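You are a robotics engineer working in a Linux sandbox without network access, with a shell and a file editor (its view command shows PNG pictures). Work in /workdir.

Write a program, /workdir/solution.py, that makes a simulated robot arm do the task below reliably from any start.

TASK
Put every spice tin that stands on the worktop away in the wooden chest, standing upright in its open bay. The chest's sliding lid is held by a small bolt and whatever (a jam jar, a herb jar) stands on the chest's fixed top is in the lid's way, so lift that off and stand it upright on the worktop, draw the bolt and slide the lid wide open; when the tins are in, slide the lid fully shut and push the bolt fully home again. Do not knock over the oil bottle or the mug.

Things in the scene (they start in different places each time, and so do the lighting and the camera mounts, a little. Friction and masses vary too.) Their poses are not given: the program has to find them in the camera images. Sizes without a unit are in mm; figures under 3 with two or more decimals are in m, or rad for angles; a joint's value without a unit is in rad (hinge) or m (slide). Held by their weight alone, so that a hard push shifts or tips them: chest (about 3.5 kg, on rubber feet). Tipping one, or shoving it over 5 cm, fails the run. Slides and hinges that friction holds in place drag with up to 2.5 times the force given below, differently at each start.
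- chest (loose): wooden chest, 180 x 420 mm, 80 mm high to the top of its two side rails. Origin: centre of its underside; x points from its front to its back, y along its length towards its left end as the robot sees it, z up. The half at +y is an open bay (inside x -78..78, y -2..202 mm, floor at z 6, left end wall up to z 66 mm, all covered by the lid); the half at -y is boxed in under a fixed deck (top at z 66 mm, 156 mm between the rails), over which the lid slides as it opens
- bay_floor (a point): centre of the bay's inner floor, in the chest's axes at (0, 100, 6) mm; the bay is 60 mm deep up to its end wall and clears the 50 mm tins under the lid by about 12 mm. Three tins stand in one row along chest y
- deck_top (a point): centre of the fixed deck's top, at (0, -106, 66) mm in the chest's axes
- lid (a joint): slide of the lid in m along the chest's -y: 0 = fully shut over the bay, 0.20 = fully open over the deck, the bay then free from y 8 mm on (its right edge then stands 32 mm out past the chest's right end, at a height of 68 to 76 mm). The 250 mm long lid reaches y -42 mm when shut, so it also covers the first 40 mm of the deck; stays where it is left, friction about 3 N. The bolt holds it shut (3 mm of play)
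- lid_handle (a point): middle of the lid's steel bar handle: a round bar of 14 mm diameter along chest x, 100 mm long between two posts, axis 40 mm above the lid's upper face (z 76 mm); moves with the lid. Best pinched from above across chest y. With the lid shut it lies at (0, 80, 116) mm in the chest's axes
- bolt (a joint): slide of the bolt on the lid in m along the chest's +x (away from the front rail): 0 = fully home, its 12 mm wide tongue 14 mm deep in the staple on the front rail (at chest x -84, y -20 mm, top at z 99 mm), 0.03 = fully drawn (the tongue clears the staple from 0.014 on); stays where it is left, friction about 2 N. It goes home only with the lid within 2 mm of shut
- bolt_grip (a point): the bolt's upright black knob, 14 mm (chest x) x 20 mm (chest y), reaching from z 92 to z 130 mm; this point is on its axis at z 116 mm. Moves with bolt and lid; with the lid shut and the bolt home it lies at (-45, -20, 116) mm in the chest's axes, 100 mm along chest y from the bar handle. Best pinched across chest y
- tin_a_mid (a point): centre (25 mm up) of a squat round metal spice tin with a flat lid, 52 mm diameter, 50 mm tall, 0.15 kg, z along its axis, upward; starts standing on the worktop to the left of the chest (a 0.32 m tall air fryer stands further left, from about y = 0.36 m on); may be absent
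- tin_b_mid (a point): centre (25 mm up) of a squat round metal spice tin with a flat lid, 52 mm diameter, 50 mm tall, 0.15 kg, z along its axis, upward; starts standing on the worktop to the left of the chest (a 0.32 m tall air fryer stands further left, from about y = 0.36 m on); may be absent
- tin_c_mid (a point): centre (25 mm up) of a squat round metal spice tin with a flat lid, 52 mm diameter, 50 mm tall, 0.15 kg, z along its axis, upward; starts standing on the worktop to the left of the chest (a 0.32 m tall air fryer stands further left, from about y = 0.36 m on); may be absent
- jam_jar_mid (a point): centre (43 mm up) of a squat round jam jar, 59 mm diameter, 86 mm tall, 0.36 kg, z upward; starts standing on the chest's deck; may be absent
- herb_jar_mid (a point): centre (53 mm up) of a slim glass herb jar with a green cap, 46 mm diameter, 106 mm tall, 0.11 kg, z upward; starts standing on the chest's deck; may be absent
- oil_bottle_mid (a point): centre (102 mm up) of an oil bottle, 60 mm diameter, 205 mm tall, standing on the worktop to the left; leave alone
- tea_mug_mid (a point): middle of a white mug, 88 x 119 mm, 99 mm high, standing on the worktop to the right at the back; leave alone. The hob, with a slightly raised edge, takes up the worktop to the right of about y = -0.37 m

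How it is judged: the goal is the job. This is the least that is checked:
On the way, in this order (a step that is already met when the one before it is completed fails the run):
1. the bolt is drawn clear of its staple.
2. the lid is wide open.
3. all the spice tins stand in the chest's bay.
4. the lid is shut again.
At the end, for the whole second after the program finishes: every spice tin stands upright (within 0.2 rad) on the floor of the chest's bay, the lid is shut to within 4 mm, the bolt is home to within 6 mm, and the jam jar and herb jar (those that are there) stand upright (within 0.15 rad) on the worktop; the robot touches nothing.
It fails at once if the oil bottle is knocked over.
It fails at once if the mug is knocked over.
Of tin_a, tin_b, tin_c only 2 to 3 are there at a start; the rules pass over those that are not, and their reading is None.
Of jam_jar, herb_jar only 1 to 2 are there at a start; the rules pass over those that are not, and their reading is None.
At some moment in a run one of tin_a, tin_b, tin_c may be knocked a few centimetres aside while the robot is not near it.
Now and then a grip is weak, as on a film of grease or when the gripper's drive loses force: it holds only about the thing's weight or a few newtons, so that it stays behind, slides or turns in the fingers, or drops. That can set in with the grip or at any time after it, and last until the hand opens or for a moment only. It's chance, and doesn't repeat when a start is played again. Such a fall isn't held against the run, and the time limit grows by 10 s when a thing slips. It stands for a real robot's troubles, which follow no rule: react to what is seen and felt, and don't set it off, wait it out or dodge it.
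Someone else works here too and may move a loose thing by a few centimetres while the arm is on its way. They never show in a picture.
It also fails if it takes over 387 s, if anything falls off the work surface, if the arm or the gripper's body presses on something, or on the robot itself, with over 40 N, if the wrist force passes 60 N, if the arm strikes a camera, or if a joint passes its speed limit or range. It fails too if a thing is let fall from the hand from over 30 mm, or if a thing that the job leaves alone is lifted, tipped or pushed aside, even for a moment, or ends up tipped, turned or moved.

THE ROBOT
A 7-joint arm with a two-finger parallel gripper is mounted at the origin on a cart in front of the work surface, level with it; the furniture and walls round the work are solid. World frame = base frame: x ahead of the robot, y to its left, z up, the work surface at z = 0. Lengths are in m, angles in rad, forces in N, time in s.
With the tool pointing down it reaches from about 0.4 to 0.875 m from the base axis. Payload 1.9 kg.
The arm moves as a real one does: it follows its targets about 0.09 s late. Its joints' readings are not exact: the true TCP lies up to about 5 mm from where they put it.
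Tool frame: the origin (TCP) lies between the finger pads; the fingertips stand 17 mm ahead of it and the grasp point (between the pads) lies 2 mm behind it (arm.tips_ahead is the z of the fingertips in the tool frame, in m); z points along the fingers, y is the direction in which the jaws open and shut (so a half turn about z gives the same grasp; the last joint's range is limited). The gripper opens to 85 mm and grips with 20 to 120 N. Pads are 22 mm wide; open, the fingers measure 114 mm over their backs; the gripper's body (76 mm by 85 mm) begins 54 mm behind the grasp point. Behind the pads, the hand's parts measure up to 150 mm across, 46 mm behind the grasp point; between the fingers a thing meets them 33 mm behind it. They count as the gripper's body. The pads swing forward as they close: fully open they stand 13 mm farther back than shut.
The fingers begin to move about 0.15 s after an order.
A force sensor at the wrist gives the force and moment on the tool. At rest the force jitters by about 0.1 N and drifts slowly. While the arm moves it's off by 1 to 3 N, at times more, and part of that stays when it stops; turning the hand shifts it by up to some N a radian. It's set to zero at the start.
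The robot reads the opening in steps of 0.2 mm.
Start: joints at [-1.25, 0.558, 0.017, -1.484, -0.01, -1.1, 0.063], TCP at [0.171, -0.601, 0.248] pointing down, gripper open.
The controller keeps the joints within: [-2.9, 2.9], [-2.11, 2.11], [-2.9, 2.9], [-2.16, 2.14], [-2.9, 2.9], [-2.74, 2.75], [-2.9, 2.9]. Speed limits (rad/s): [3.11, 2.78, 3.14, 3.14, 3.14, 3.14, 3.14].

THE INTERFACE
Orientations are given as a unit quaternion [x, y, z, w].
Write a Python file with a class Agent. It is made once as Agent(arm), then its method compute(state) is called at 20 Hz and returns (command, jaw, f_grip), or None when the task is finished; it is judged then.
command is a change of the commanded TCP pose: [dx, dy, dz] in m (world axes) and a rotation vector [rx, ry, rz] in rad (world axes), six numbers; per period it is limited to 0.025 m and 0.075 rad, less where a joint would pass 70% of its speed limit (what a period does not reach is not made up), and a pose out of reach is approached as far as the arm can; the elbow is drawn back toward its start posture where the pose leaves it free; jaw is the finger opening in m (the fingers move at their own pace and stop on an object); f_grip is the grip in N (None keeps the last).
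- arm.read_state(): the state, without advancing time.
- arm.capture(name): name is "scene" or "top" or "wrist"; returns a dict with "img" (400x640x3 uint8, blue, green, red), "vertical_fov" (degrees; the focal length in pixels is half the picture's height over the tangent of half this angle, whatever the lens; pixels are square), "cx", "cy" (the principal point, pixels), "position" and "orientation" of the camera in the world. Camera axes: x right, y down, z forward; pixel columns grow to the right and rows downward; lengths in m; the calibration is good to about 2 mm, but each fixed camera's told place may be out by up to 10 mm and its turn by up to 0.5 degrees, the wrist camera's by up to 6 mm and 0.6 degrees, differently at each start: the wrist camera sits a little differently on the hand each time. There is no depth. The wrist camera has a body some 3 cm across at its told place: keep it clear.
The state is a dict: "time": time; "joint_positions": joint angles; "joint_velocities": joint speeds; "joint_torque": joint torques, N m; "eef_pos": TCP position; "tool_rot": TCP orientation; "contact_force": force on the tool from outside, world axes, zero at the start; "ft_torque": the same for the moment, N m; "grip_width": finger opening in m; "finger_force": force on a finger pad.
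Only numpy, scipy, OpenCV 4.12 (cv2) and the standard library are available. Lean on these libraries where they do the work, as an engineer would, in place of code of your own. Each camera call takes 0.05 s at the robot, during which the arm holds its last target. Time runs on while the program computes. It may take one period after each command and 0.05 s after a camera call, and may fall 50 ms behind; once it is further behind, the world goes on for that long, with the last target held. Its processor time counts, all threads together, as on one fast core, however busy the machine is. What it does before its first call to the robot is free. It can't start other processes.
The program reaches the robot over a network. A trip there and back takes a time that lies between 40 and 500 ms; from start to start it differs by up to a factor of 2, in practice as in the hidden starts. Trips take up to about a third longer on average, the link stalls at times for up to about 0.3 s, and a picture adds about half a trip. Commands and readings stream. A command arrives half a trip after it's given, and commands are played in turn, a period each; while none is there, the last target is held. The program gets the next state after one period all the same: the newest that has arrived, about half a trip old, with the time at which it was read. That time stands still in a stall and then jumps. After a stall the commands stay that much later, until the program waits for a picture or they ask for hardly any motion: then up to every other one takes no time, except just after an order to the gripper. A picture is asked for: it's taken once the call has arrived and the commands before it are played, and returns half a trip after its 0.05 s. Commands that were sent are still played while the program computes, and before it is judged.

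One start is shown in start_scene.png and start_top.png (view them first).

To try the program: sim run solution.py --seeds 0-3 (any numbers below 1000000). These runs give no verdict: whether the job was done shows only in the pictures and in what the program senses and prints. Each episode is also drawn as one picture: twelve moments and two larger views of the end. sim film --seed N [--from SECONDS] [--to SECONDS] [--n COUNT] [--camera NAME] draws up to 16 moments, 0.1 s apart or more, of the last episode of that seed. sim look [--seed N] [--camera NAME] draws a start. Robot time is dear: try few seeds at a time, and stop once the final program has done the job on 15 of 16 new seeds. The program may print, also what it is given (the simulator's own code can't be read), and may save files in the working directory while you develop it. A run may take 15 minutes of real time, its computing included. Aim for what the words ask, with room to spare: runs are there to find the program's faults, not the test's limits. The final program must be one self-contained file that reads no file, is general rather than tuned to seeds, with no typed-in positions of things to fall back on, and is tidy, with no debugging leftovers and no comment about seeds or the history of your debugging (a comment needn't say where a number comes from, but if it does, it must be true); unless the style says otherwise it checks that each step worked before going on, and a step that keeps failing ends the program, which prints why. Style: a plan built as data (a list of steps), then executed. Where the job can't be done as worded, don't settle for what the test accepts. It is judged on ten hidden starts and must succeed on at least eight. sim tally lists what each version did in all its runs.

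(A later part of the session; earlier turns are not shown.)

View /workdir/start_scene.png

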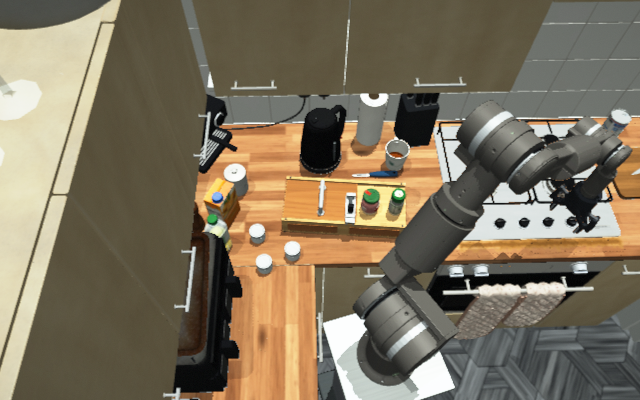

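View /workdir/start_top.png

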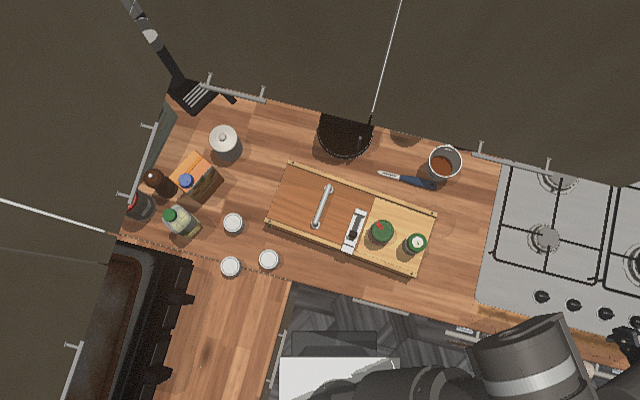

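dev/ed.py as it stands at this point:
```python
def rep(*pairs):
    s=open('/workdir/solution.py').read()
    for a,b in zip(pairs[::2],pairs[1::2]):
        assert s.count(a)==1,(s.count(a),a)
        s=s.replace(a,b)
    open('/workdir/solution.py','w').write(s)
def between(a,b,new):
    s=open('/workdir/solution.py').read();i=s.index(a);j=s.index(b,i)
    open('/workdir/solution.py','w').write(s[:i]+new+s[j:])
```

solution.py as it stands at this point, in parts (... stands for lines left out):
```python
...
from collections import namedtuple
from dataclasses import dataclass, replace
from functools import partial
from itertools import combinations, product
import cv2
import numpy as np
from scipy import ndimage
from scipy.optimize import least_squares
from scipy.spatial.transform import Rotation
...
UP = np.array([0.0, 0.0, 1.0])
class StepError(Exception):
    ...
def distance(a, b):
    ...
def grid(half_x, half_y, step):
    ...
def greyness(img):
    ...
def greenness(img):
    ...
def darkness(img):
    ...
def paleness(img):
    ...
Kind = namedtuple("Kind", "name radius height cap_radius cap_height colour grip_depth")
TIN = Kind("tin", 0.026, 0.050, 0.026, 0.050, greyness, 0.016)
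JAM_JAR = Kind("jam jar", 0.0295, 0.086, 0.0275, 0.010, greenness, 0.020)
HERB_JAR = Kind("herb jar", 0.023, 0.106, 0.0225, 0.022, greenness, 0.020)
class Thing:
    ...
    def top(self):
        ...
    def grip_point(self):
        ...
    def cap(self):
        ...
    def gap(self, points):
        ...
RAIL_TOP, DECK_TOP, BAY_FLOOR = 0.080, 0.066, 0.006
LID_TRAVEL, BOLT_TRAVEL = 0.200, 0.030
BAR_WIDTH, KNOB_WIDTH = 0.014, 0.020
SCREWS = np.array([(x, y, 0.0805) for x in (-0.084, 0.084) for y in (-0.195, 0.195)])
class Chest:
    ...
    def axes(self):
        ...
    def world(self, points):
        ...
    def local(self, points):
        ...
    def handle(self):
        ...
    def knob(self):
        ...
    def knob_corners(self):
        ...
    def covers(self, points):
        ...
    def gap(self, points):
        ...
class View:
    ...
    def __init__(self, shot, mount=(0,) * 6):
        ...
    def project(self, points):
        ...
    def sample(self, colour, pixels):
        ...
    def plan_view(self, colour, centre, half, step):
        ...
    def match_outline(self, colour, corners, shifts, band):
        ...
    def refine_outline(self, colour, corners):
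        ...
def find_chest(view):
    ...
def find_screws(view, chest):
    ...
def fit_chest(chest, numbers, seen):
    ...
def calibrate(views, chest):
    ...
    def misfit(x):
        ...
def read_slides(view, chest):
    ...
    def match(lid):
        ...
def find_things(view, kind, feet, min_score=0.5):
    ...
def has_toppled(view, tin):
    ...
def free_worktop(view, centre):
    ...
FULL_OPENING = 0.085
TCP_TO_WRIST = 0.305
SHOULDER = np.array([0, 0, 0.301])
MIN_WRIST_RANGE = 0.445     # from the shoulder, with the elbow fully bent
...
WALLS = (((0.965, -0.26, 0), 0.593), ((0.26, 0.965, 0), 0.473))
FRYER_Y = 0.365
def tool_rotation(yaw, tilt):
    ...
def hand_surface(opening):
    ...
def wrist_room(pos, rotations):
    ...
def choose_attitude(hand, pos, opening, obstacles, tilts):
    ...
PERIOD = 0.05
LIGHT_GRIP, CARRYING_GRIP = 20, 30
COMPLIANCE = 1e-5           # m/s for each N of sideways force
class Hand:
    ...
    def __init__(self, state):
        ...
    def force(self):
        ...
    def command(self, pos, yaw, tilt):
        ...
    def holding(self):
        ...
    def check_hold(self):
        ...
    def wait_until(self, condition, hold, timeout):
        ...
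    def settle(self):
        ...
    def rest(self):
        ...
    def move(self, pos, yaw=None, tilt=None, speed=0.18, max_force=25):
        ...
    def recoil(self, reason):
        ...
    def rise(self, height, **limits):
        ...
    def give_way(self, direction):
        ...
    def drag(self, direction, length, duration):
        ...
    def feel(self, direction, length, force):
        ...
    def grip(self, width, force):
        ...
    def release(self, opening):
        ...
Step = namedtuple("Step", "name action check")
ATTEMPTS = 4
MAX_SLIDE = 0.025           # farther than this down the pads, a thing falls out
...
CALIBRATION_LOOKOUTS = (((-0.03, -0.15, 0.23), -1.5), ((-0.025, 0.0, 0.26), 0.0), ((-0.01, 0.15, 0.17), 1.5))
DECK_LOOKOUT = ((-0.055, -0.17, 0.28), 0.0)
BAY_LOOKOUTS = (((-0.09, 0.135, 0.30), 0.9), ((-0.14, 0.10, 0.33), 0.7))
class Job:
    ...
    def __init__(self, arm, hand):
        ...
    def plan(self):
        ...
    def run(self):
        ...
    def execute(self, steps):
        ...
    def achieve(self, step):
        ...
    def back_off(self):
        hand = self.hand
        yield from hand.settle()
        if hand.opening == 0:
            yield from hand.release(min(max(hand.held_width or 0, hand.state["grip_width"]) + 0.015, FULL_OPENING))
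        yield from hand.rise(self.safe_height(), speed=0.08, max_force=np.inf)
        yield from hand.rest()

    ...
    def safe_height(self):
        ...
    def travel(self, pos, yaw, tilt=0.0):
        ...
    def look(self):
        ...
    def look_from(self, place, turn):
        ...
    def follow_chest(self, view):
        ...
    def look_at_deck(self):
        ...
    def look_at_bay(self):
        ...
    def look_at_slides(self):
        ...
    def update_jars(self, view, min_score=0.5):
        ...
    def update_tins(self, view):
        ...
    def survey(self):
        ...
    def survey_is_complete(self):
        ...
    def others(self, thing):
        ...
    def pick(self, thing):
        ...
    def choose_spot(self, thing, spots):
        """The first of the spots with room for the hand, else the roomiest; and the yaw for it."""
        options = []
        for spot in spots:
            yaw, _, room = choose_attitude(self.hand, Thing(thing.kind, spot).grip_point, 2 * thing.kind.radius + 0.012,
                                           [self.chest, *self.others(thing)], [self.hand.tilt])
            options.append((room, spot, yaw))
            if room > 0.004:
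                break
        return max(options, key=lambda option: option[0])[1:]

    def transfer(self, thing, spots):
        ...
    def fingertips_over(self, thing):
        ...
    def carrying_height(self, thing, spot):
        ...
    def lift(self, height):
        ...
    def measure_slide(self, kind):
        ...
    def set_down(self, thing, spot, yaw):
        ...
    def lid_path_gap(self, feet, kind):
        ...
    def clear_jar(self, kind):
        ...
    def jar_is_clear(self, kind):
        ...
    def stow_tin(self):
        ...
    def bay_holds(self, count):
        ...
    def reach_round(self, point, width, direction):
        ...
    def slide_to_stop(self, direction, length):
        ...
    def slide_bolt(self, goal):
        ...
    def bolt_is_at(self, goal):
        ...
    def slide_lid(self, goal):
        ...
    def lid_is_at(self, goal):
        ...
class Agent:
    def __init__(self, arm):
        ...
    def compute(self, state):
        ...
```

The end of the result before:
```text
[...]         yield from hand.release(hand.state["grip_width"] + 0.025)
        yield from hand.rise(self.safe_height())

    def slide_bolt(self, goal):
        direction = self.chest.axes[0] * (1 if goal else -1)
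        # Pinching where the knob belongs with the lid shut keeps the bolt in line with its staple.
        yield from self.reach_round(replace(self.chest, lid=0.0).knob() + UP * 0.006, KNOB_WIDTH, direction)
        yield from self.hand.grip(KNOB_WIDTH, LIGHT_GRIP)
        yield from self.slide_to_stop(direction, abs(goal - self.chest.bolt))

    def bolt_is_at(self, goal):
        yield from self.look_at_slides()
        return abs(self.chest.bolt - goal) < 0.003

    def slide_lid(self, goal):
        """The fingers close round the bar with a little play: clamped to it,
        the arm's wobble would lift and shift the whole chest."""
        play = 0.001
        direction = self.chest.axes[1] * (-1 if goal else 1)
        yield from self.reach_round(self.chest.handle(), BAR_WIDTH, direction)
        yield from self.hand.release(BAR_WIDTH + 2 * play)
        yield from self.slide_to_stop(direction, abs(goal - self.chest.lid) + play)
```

```bash
cd /workdir/dev; python3 - <<'E'
from ed import *
rep("if hand.opening == 0:","if hand.opening < KNOB_WIDTH:","            if room > 0.004:","            if room > 0.001:")
E
cat > t6.py <<'E'
import sys;sys.path.insert(0,'..')
from solution import *
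from types import SimpleNamespace as N
np.set_printoptions(suppress=True,precision=3)
r=np.random.default_rng(0);bad=0;n=0
while n<200:
    c=Chest(r.uniform(.485,.52),r.uniform(-.035,.015),r.uniform(-.42,-.2),.2,.03)
    T=[Thing(TIN,np.r_[np.array(p)+r.uniform(-.01,.01,2),0]) for p in ((.397,.176),(.497,.278),(.398,.268))]
    a=r.uniform(0,6.3);T[r.integers(3)].foot+=r.uniform(.03,.06)*np.array([np.cos(a),np.sin(a),0])
    if min(distance(a.foot,b.foot) for a,b in combinations(T,2))<.052 or min(c.gap(t.foot+UP*.02) for t in T)<.026: continue
    n+=1;j=Job(None,None);j.chest=c;j.tins=T
    for k,t in enumerate(sorted(T,key=lambda t:-t.foot@WALLS[1][0])):
        h=N(pos=c.world(BAY_LOOKOUTS[0][0]),yaw=c.yaw+.9,tilt=0)
        y,ti,ro=choose_attitude(h,t.grip_point,.072,[c,*j.others(t)],np.linspace(-.5,.5,21))
        sp=c.world((0,.168-.06*k,.006));y2,_,ro2=choose_attitude(N(pos=t.grip_point,yaw=y,tilt=ti),Thing(TIN,sp).grip_point,.064,[c,*j.others(t)],[ti])
        if min(ro,ro2)<-.001: print(n,k,t.foot,c.local(t.foot),np.array([y,ti,ro,y2,ro2]))
        t.foot=sp
E
python3 t6.py
```

```bash
cd /workdir; md5sum solution.py; sim run solution.py --seeds 100-107 > dev/f1.txt; sed 's/(forces smoothed.*limit)//' dev/f1.txt | grep -v -e "done at" -e printed:
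```

```text
72c0bdd1db2be707ac5c7894d78bfbc5  solution.py
seed 100: ran (210.54 s, 1.82 s of it while the program computed)
  peaks : {'wrist_N': 25.72, 'joint_speed': 0.44}; upsets: ['tin_c knocked at 6.8 s']
    the job is done
seed 101: ran (201.07 s, 1.65 s of it while the program computed)
  peaks : {'wrist_N': 27.61, 'joint_speed': 0.34}; upsets: ['tin_a knocked at 25.5 s']
    put tin 1 in the bay: it slipped out of the fingers
    put tin 1 in the bay: the camera shows it is not done
    the job is done
seed 102: ran (209.91 s, 1.36 s of it while the program computed)
  peaks : {'wrist_N': 32.21, 'joint_speed': 0.38}; upsets: ['tin_c knocked at 9.1 s', 'tin_a was moved 26 mm at 14.4 s']
    the job is done
seed 103: ran (192.94 s, 1.82 s of it while the program computed)
  peaks : {'wrist_N': 25.78, 'joint_speed': 0.49}; upsets: ['tin_a was moved 18 mm at 11.6 s', 'tin_b knocked at 19.6 s']
    the job is done
seed 104: ran (177.82 s, 1.46 s of it while the program computed)
  peaks : {'wrist_N': 19.84, 'joint_speed': 0.36}; upsets: ['tin_a knocked at 24.3 s']
    the job is done
seed 105: ran (259.94 s, 2.82 s of it while the program computed)
  peaks : {'wrist_N': 30.78, 'joint_speed': 0.46}; upsets: ['tin_b knocked at 24.4 s', 'tin_a was moved 29 mm at 115.2 s']
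    put tin 1 in the bay: it slipped out of the fingers
    put tin 1 in the bay: the camera shows it is not done
    the job is done
seed 106: ran (219.5 s, 1.9 s of it while the program computed)
  peaks : {'wrist_N': 28.28, 'joint_speed': 0.48}; upsets: ['tin_a knocked at 37.7 s']
    the job is done
seed 107: ran (211.63 s, 2.07 s of it while the program computed)
  peaks : {'wrist_N': 23.48, 'joint_speed': 0.5}; upsets: ['tin_a knocked at 42.9 s']
    the job is done
seed 100 drawn, picture: /workdir/pics/film_78_100.png
seed 101 drawn, picture: /workdir/pics/film_78_101.png
seed 102 drawn, picture: /workdir/pics/film_78_102.png
seed 103 drawn, picture: /workdir/pics/film_78_103.png
seed 104 drawn, picture: /workdir/pics/film_78_104.png
seed 105 drawn, picture: /workdir/pics/film_78_105.png
seed 106 drawn, picture: /workdir/pics/film_78_106.png
seed 107 drawn, picture: /workdir/pics/film_78_107.png
8 run
```

```bash
cd /workdir; md5sum solution.py; sim run solution.py --seeds 108-115 > dev/f2.txt; sed 's/(forces smoothed.*limit)//' dev/f2.txt | grep -v -e "done at" -e printed:; grep "done at" dev/f1.txt | head -12;  t=$(grep "put tin.*done at" dev/f1.txt | head -2 | tail -1 | awk '{print $(NF-1)}'); sim film --seed 100 --from $t --to 210 --n 2 --camera wrist; python3 -c "
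import cv2,glob
for f in glob.glob('pics/*_100.png'): print(f,cv2.imread(f).shape)"
```

```text
72c0bdd1db2be707ac5c7894d78bfbc5  solution.py
seed 108: ran (247.72 s, 2.61 s of it while the program computed)
  peaks : {'wrist_N': 28.5, 'joint_speed': 0.51}; upsets: ['tin_a was moved 27 mm at 12.9 s', 'tin_b knocked at 45.1 s']
    the job is done
seed 109: ran (244.4 s, 2.55 s of it while the program computed)
  peaks : {'wrist_N': 35.9, 'joint_speed': 0.46}
    the job is done
seed 110: ran (197.22 s, 2.13 s of it while the program computed)
  peaks : {'wrist_N': 25.86, 'joint_speed': 0.43}; upsets: ['tin_c knocked at 40.8 s']
    the job is done
seed 111: ran (197.6 s, 2.04 s of it while the program computed)
  peaks : {'wrist_N': 37.14, 'joint_speed': 0.4}; upsets: ['tin_a knocked at 10.7 s']
    the job is done
seed 112: ran (189.76 s, 1.5 s of it while the program computed)
  peaks : {'wrist_N': 23.04, 'joint_speed': 0.48}; upsets: ['tin_a knocked at 45.0 s']
    the job is done
seed 113: ran (218.44 s, 2.33 s of it while the program computed)
  peaks : {'wrist_N': 29.69, 'joint_speed': 0.39}
    stand the herb jar out of the lid's way: it slid down in the fingers
    stand the herb jar out of the lid's way: the camera shows it is not done
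    the job is done
seed 114: ran (225.86 s, 2.61 s of it while the program computed)
  peaks : {'wrist_N': 26.83, 'joint_speed': 0.45}; upsets: ['tin_a knocked at 7.5 s']
    the job is done
seed 115: ran (211.2 s, 2.11 s of it while the program computed)
  peaks : {'wrist_N': 47.11, 'joint_speed': 0.41}; upsets: ['tin_a knocked at 28.5 s']
    the job is done
seed 108 drawn, picture: /workdir/pics/film_86_108.png
seed 109 drawn, picture: /workdir/pics/film_86_109.png
seed 110 drawn, picture: /workdir/pics/film_86_110.png
seed 111 drawn, picture: /workdir/pics/film_86_111.png
seed 112 drawn, picture: /workdir/pics/film_86_112.png
seed 113 drawn, picture: /workdir/pics/film_86_113.png
seed 114 drawn, picture: /workdir/pics/film_86_114.png
seed 115 drawn, picture: /workdir/pics/film_86_115.png
8 run
    survey the worktop: done at 16 s
    stand the jam jar out of the lid's way: done at 47 s
    draw the bolt: done at 64 s
    stand the jam jar out of the lid's way: done at 67 s
    open the lid: done at 86 s
    put tin 1 in the bay: done at 117 s
    put tin 2 in the bay: done at 144 s
    put tin 3 in the bay: done at 169 s
    shut the lid: done at 191 s
    push the bolt home: done at 208 s
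    survey the worktop: done at 16 s
    stand the herb jar out of the lid's way: done at 40 s
picture: /workdir/pics/part_1_100.png
pics/film_78_100.png (1125, 1200, 3)
pics/part_1_100.png (450, 1200, 3)
```

```bash
cd /workdir; cat > dev/ver.py <<'E'
import re,subprocess,cv2,glob,numpy as np
txt=open('dev/f1.txt').read()+open('dev/f2.txt').read();rows=[]
for s,b in re.findall(r'seed (\d+): ran(.*?)job is done',txt,re.S):
    t=int(re.findall(r'put tin.*done at (\d+)',b)[-1])
    p=subprocess.run(f'sim film --seed {s} --from {t-1} --to {t} --n 2 --camera wrist',shell=True,capture_output=True,text=True).stdout.split()[-1]
    a=cv2.imread(p)[:,:600];e=cv2.imread(glob.glob(f'pics/film_*_{s}.png')[0])[675:]
    rows.append(cv2.putText(cv2.resize(np.hstack([a,e]),(1000,250),interpolation=cv2.INTER_AREA),s,(5,240),0,.8,(0,255,255),2))
cv2.imwrite('dev/a.png',np.hstack([np.vstack(rows[:8]),np.vstack(rows[8:])]))
E
python3 dev/ver.py; grep -A16 "seed 115: " dev/f2.txt; sim tally | tail -5
```

View /workdir/dev/a.png

```text
seed 115: ran (211.2 s, 2.11 s of it while the program computed)
  peaks (forces smoothed over 0.04 s; joint_speed as a share of its limit): {'wrist_N': 47.11, 'joint_speed': 0.41}; upsets: ['tin_a knocked at 28.5 s']
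  printed:
    survey the worktop: done at 15 s
    stand the jam jar out of the lid's way: done at 42 s
    stand the herb jar out of the lid's way: done at 64 s
    draw the bolt: done at 80 s
    stand the jam jar out of the lid's way: done at 82 s
    stand the herb jar out of the lid's way: done at 84 s
    open the lid: done at 103 s
    put tin 1 in the bay: done at 136 s
    put tin 2 in the bay: done at 165 s
    shut the lid: done at 195 s
    push the bolt home: done at 209 s
    the job is done
seed 108 drawn, picture: /workdir/pics/film_86_108.png
seed 109 drawn, picture: /workdir/pics/film_86_109.png
version 10, dev/dbg.py: 3 runs, on seeds 9,14,17; peak wrist force 60 N, highest fall 25 mm
version 11, dev/dbg.py: 3 runs, on seeds 9,14,17; peak wrist force 31 N, highest fall 0 mm
version 12, dev/dbg.py: 3 runs, on seeds 9,14,17; peak wrist force 30 N, highest fall 86 mm
version 13, dev/dbg.py: 3 runs, on seeds 9,14,17; peak wrist force 36 N, highest fall 68 mm
version 14, solution.py as it stands: 16 runs, on seeds 100-115; peak wrist force 47 N, highest fall 0 mm
```

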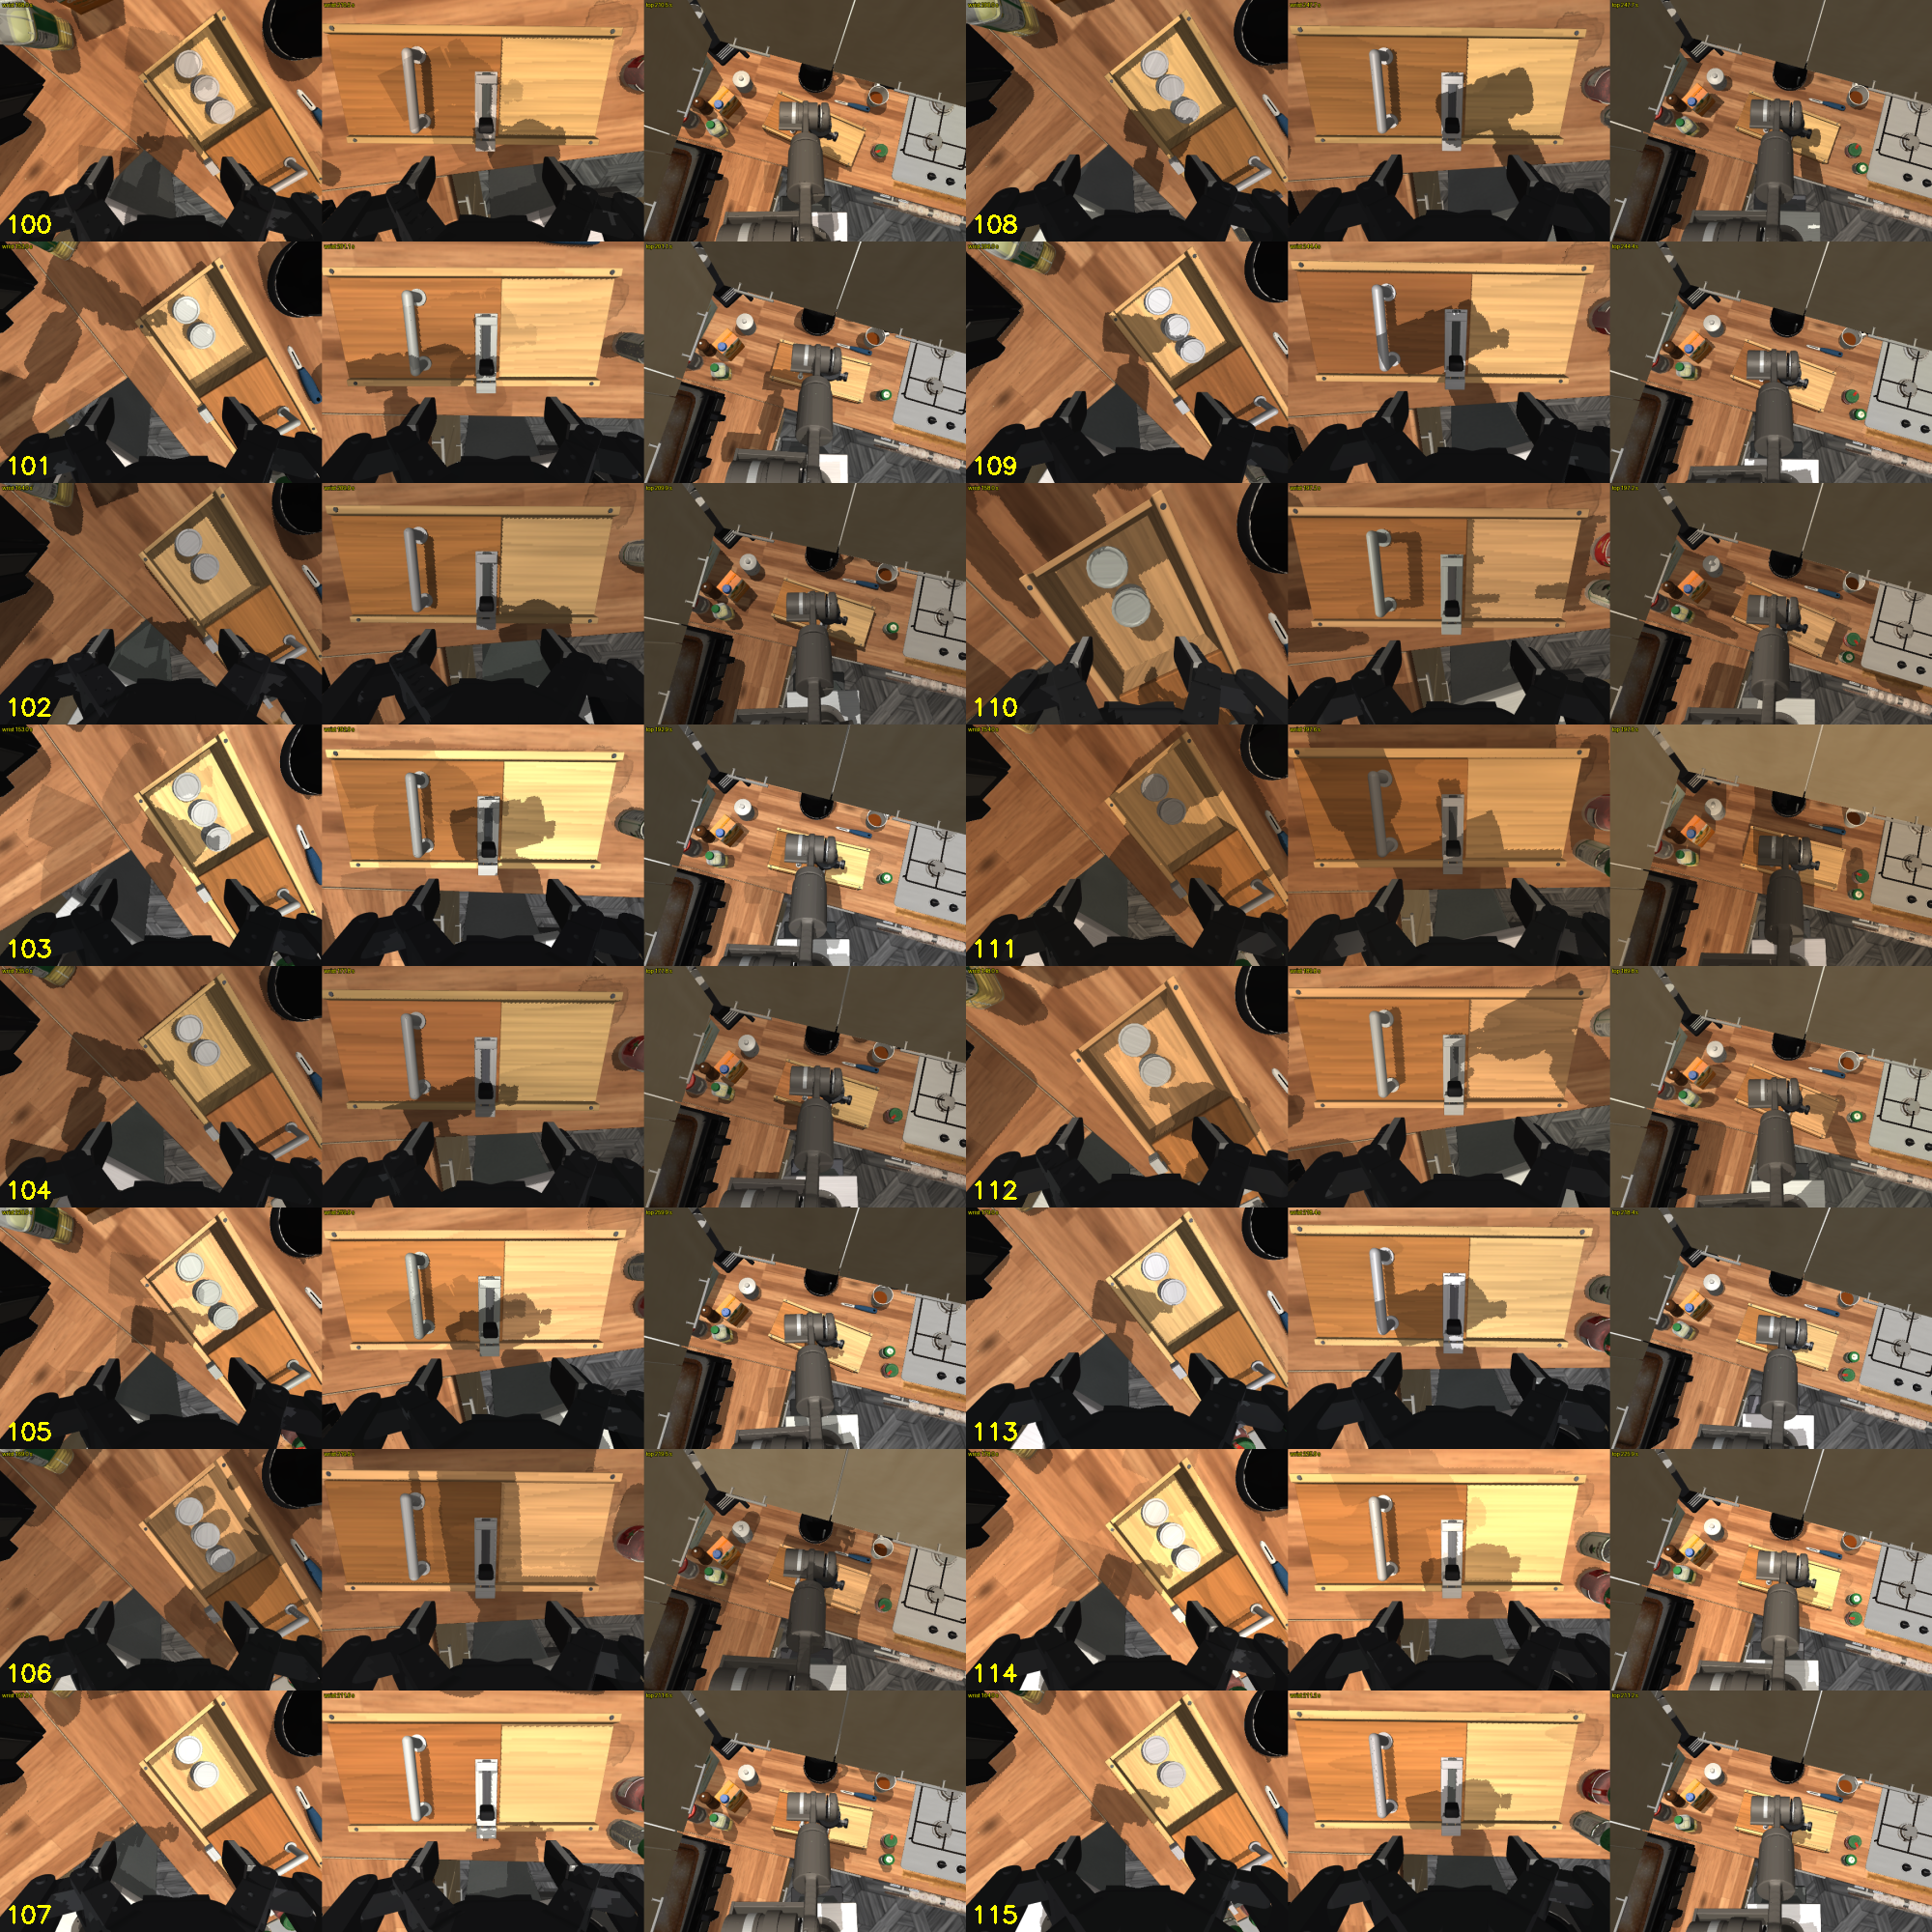

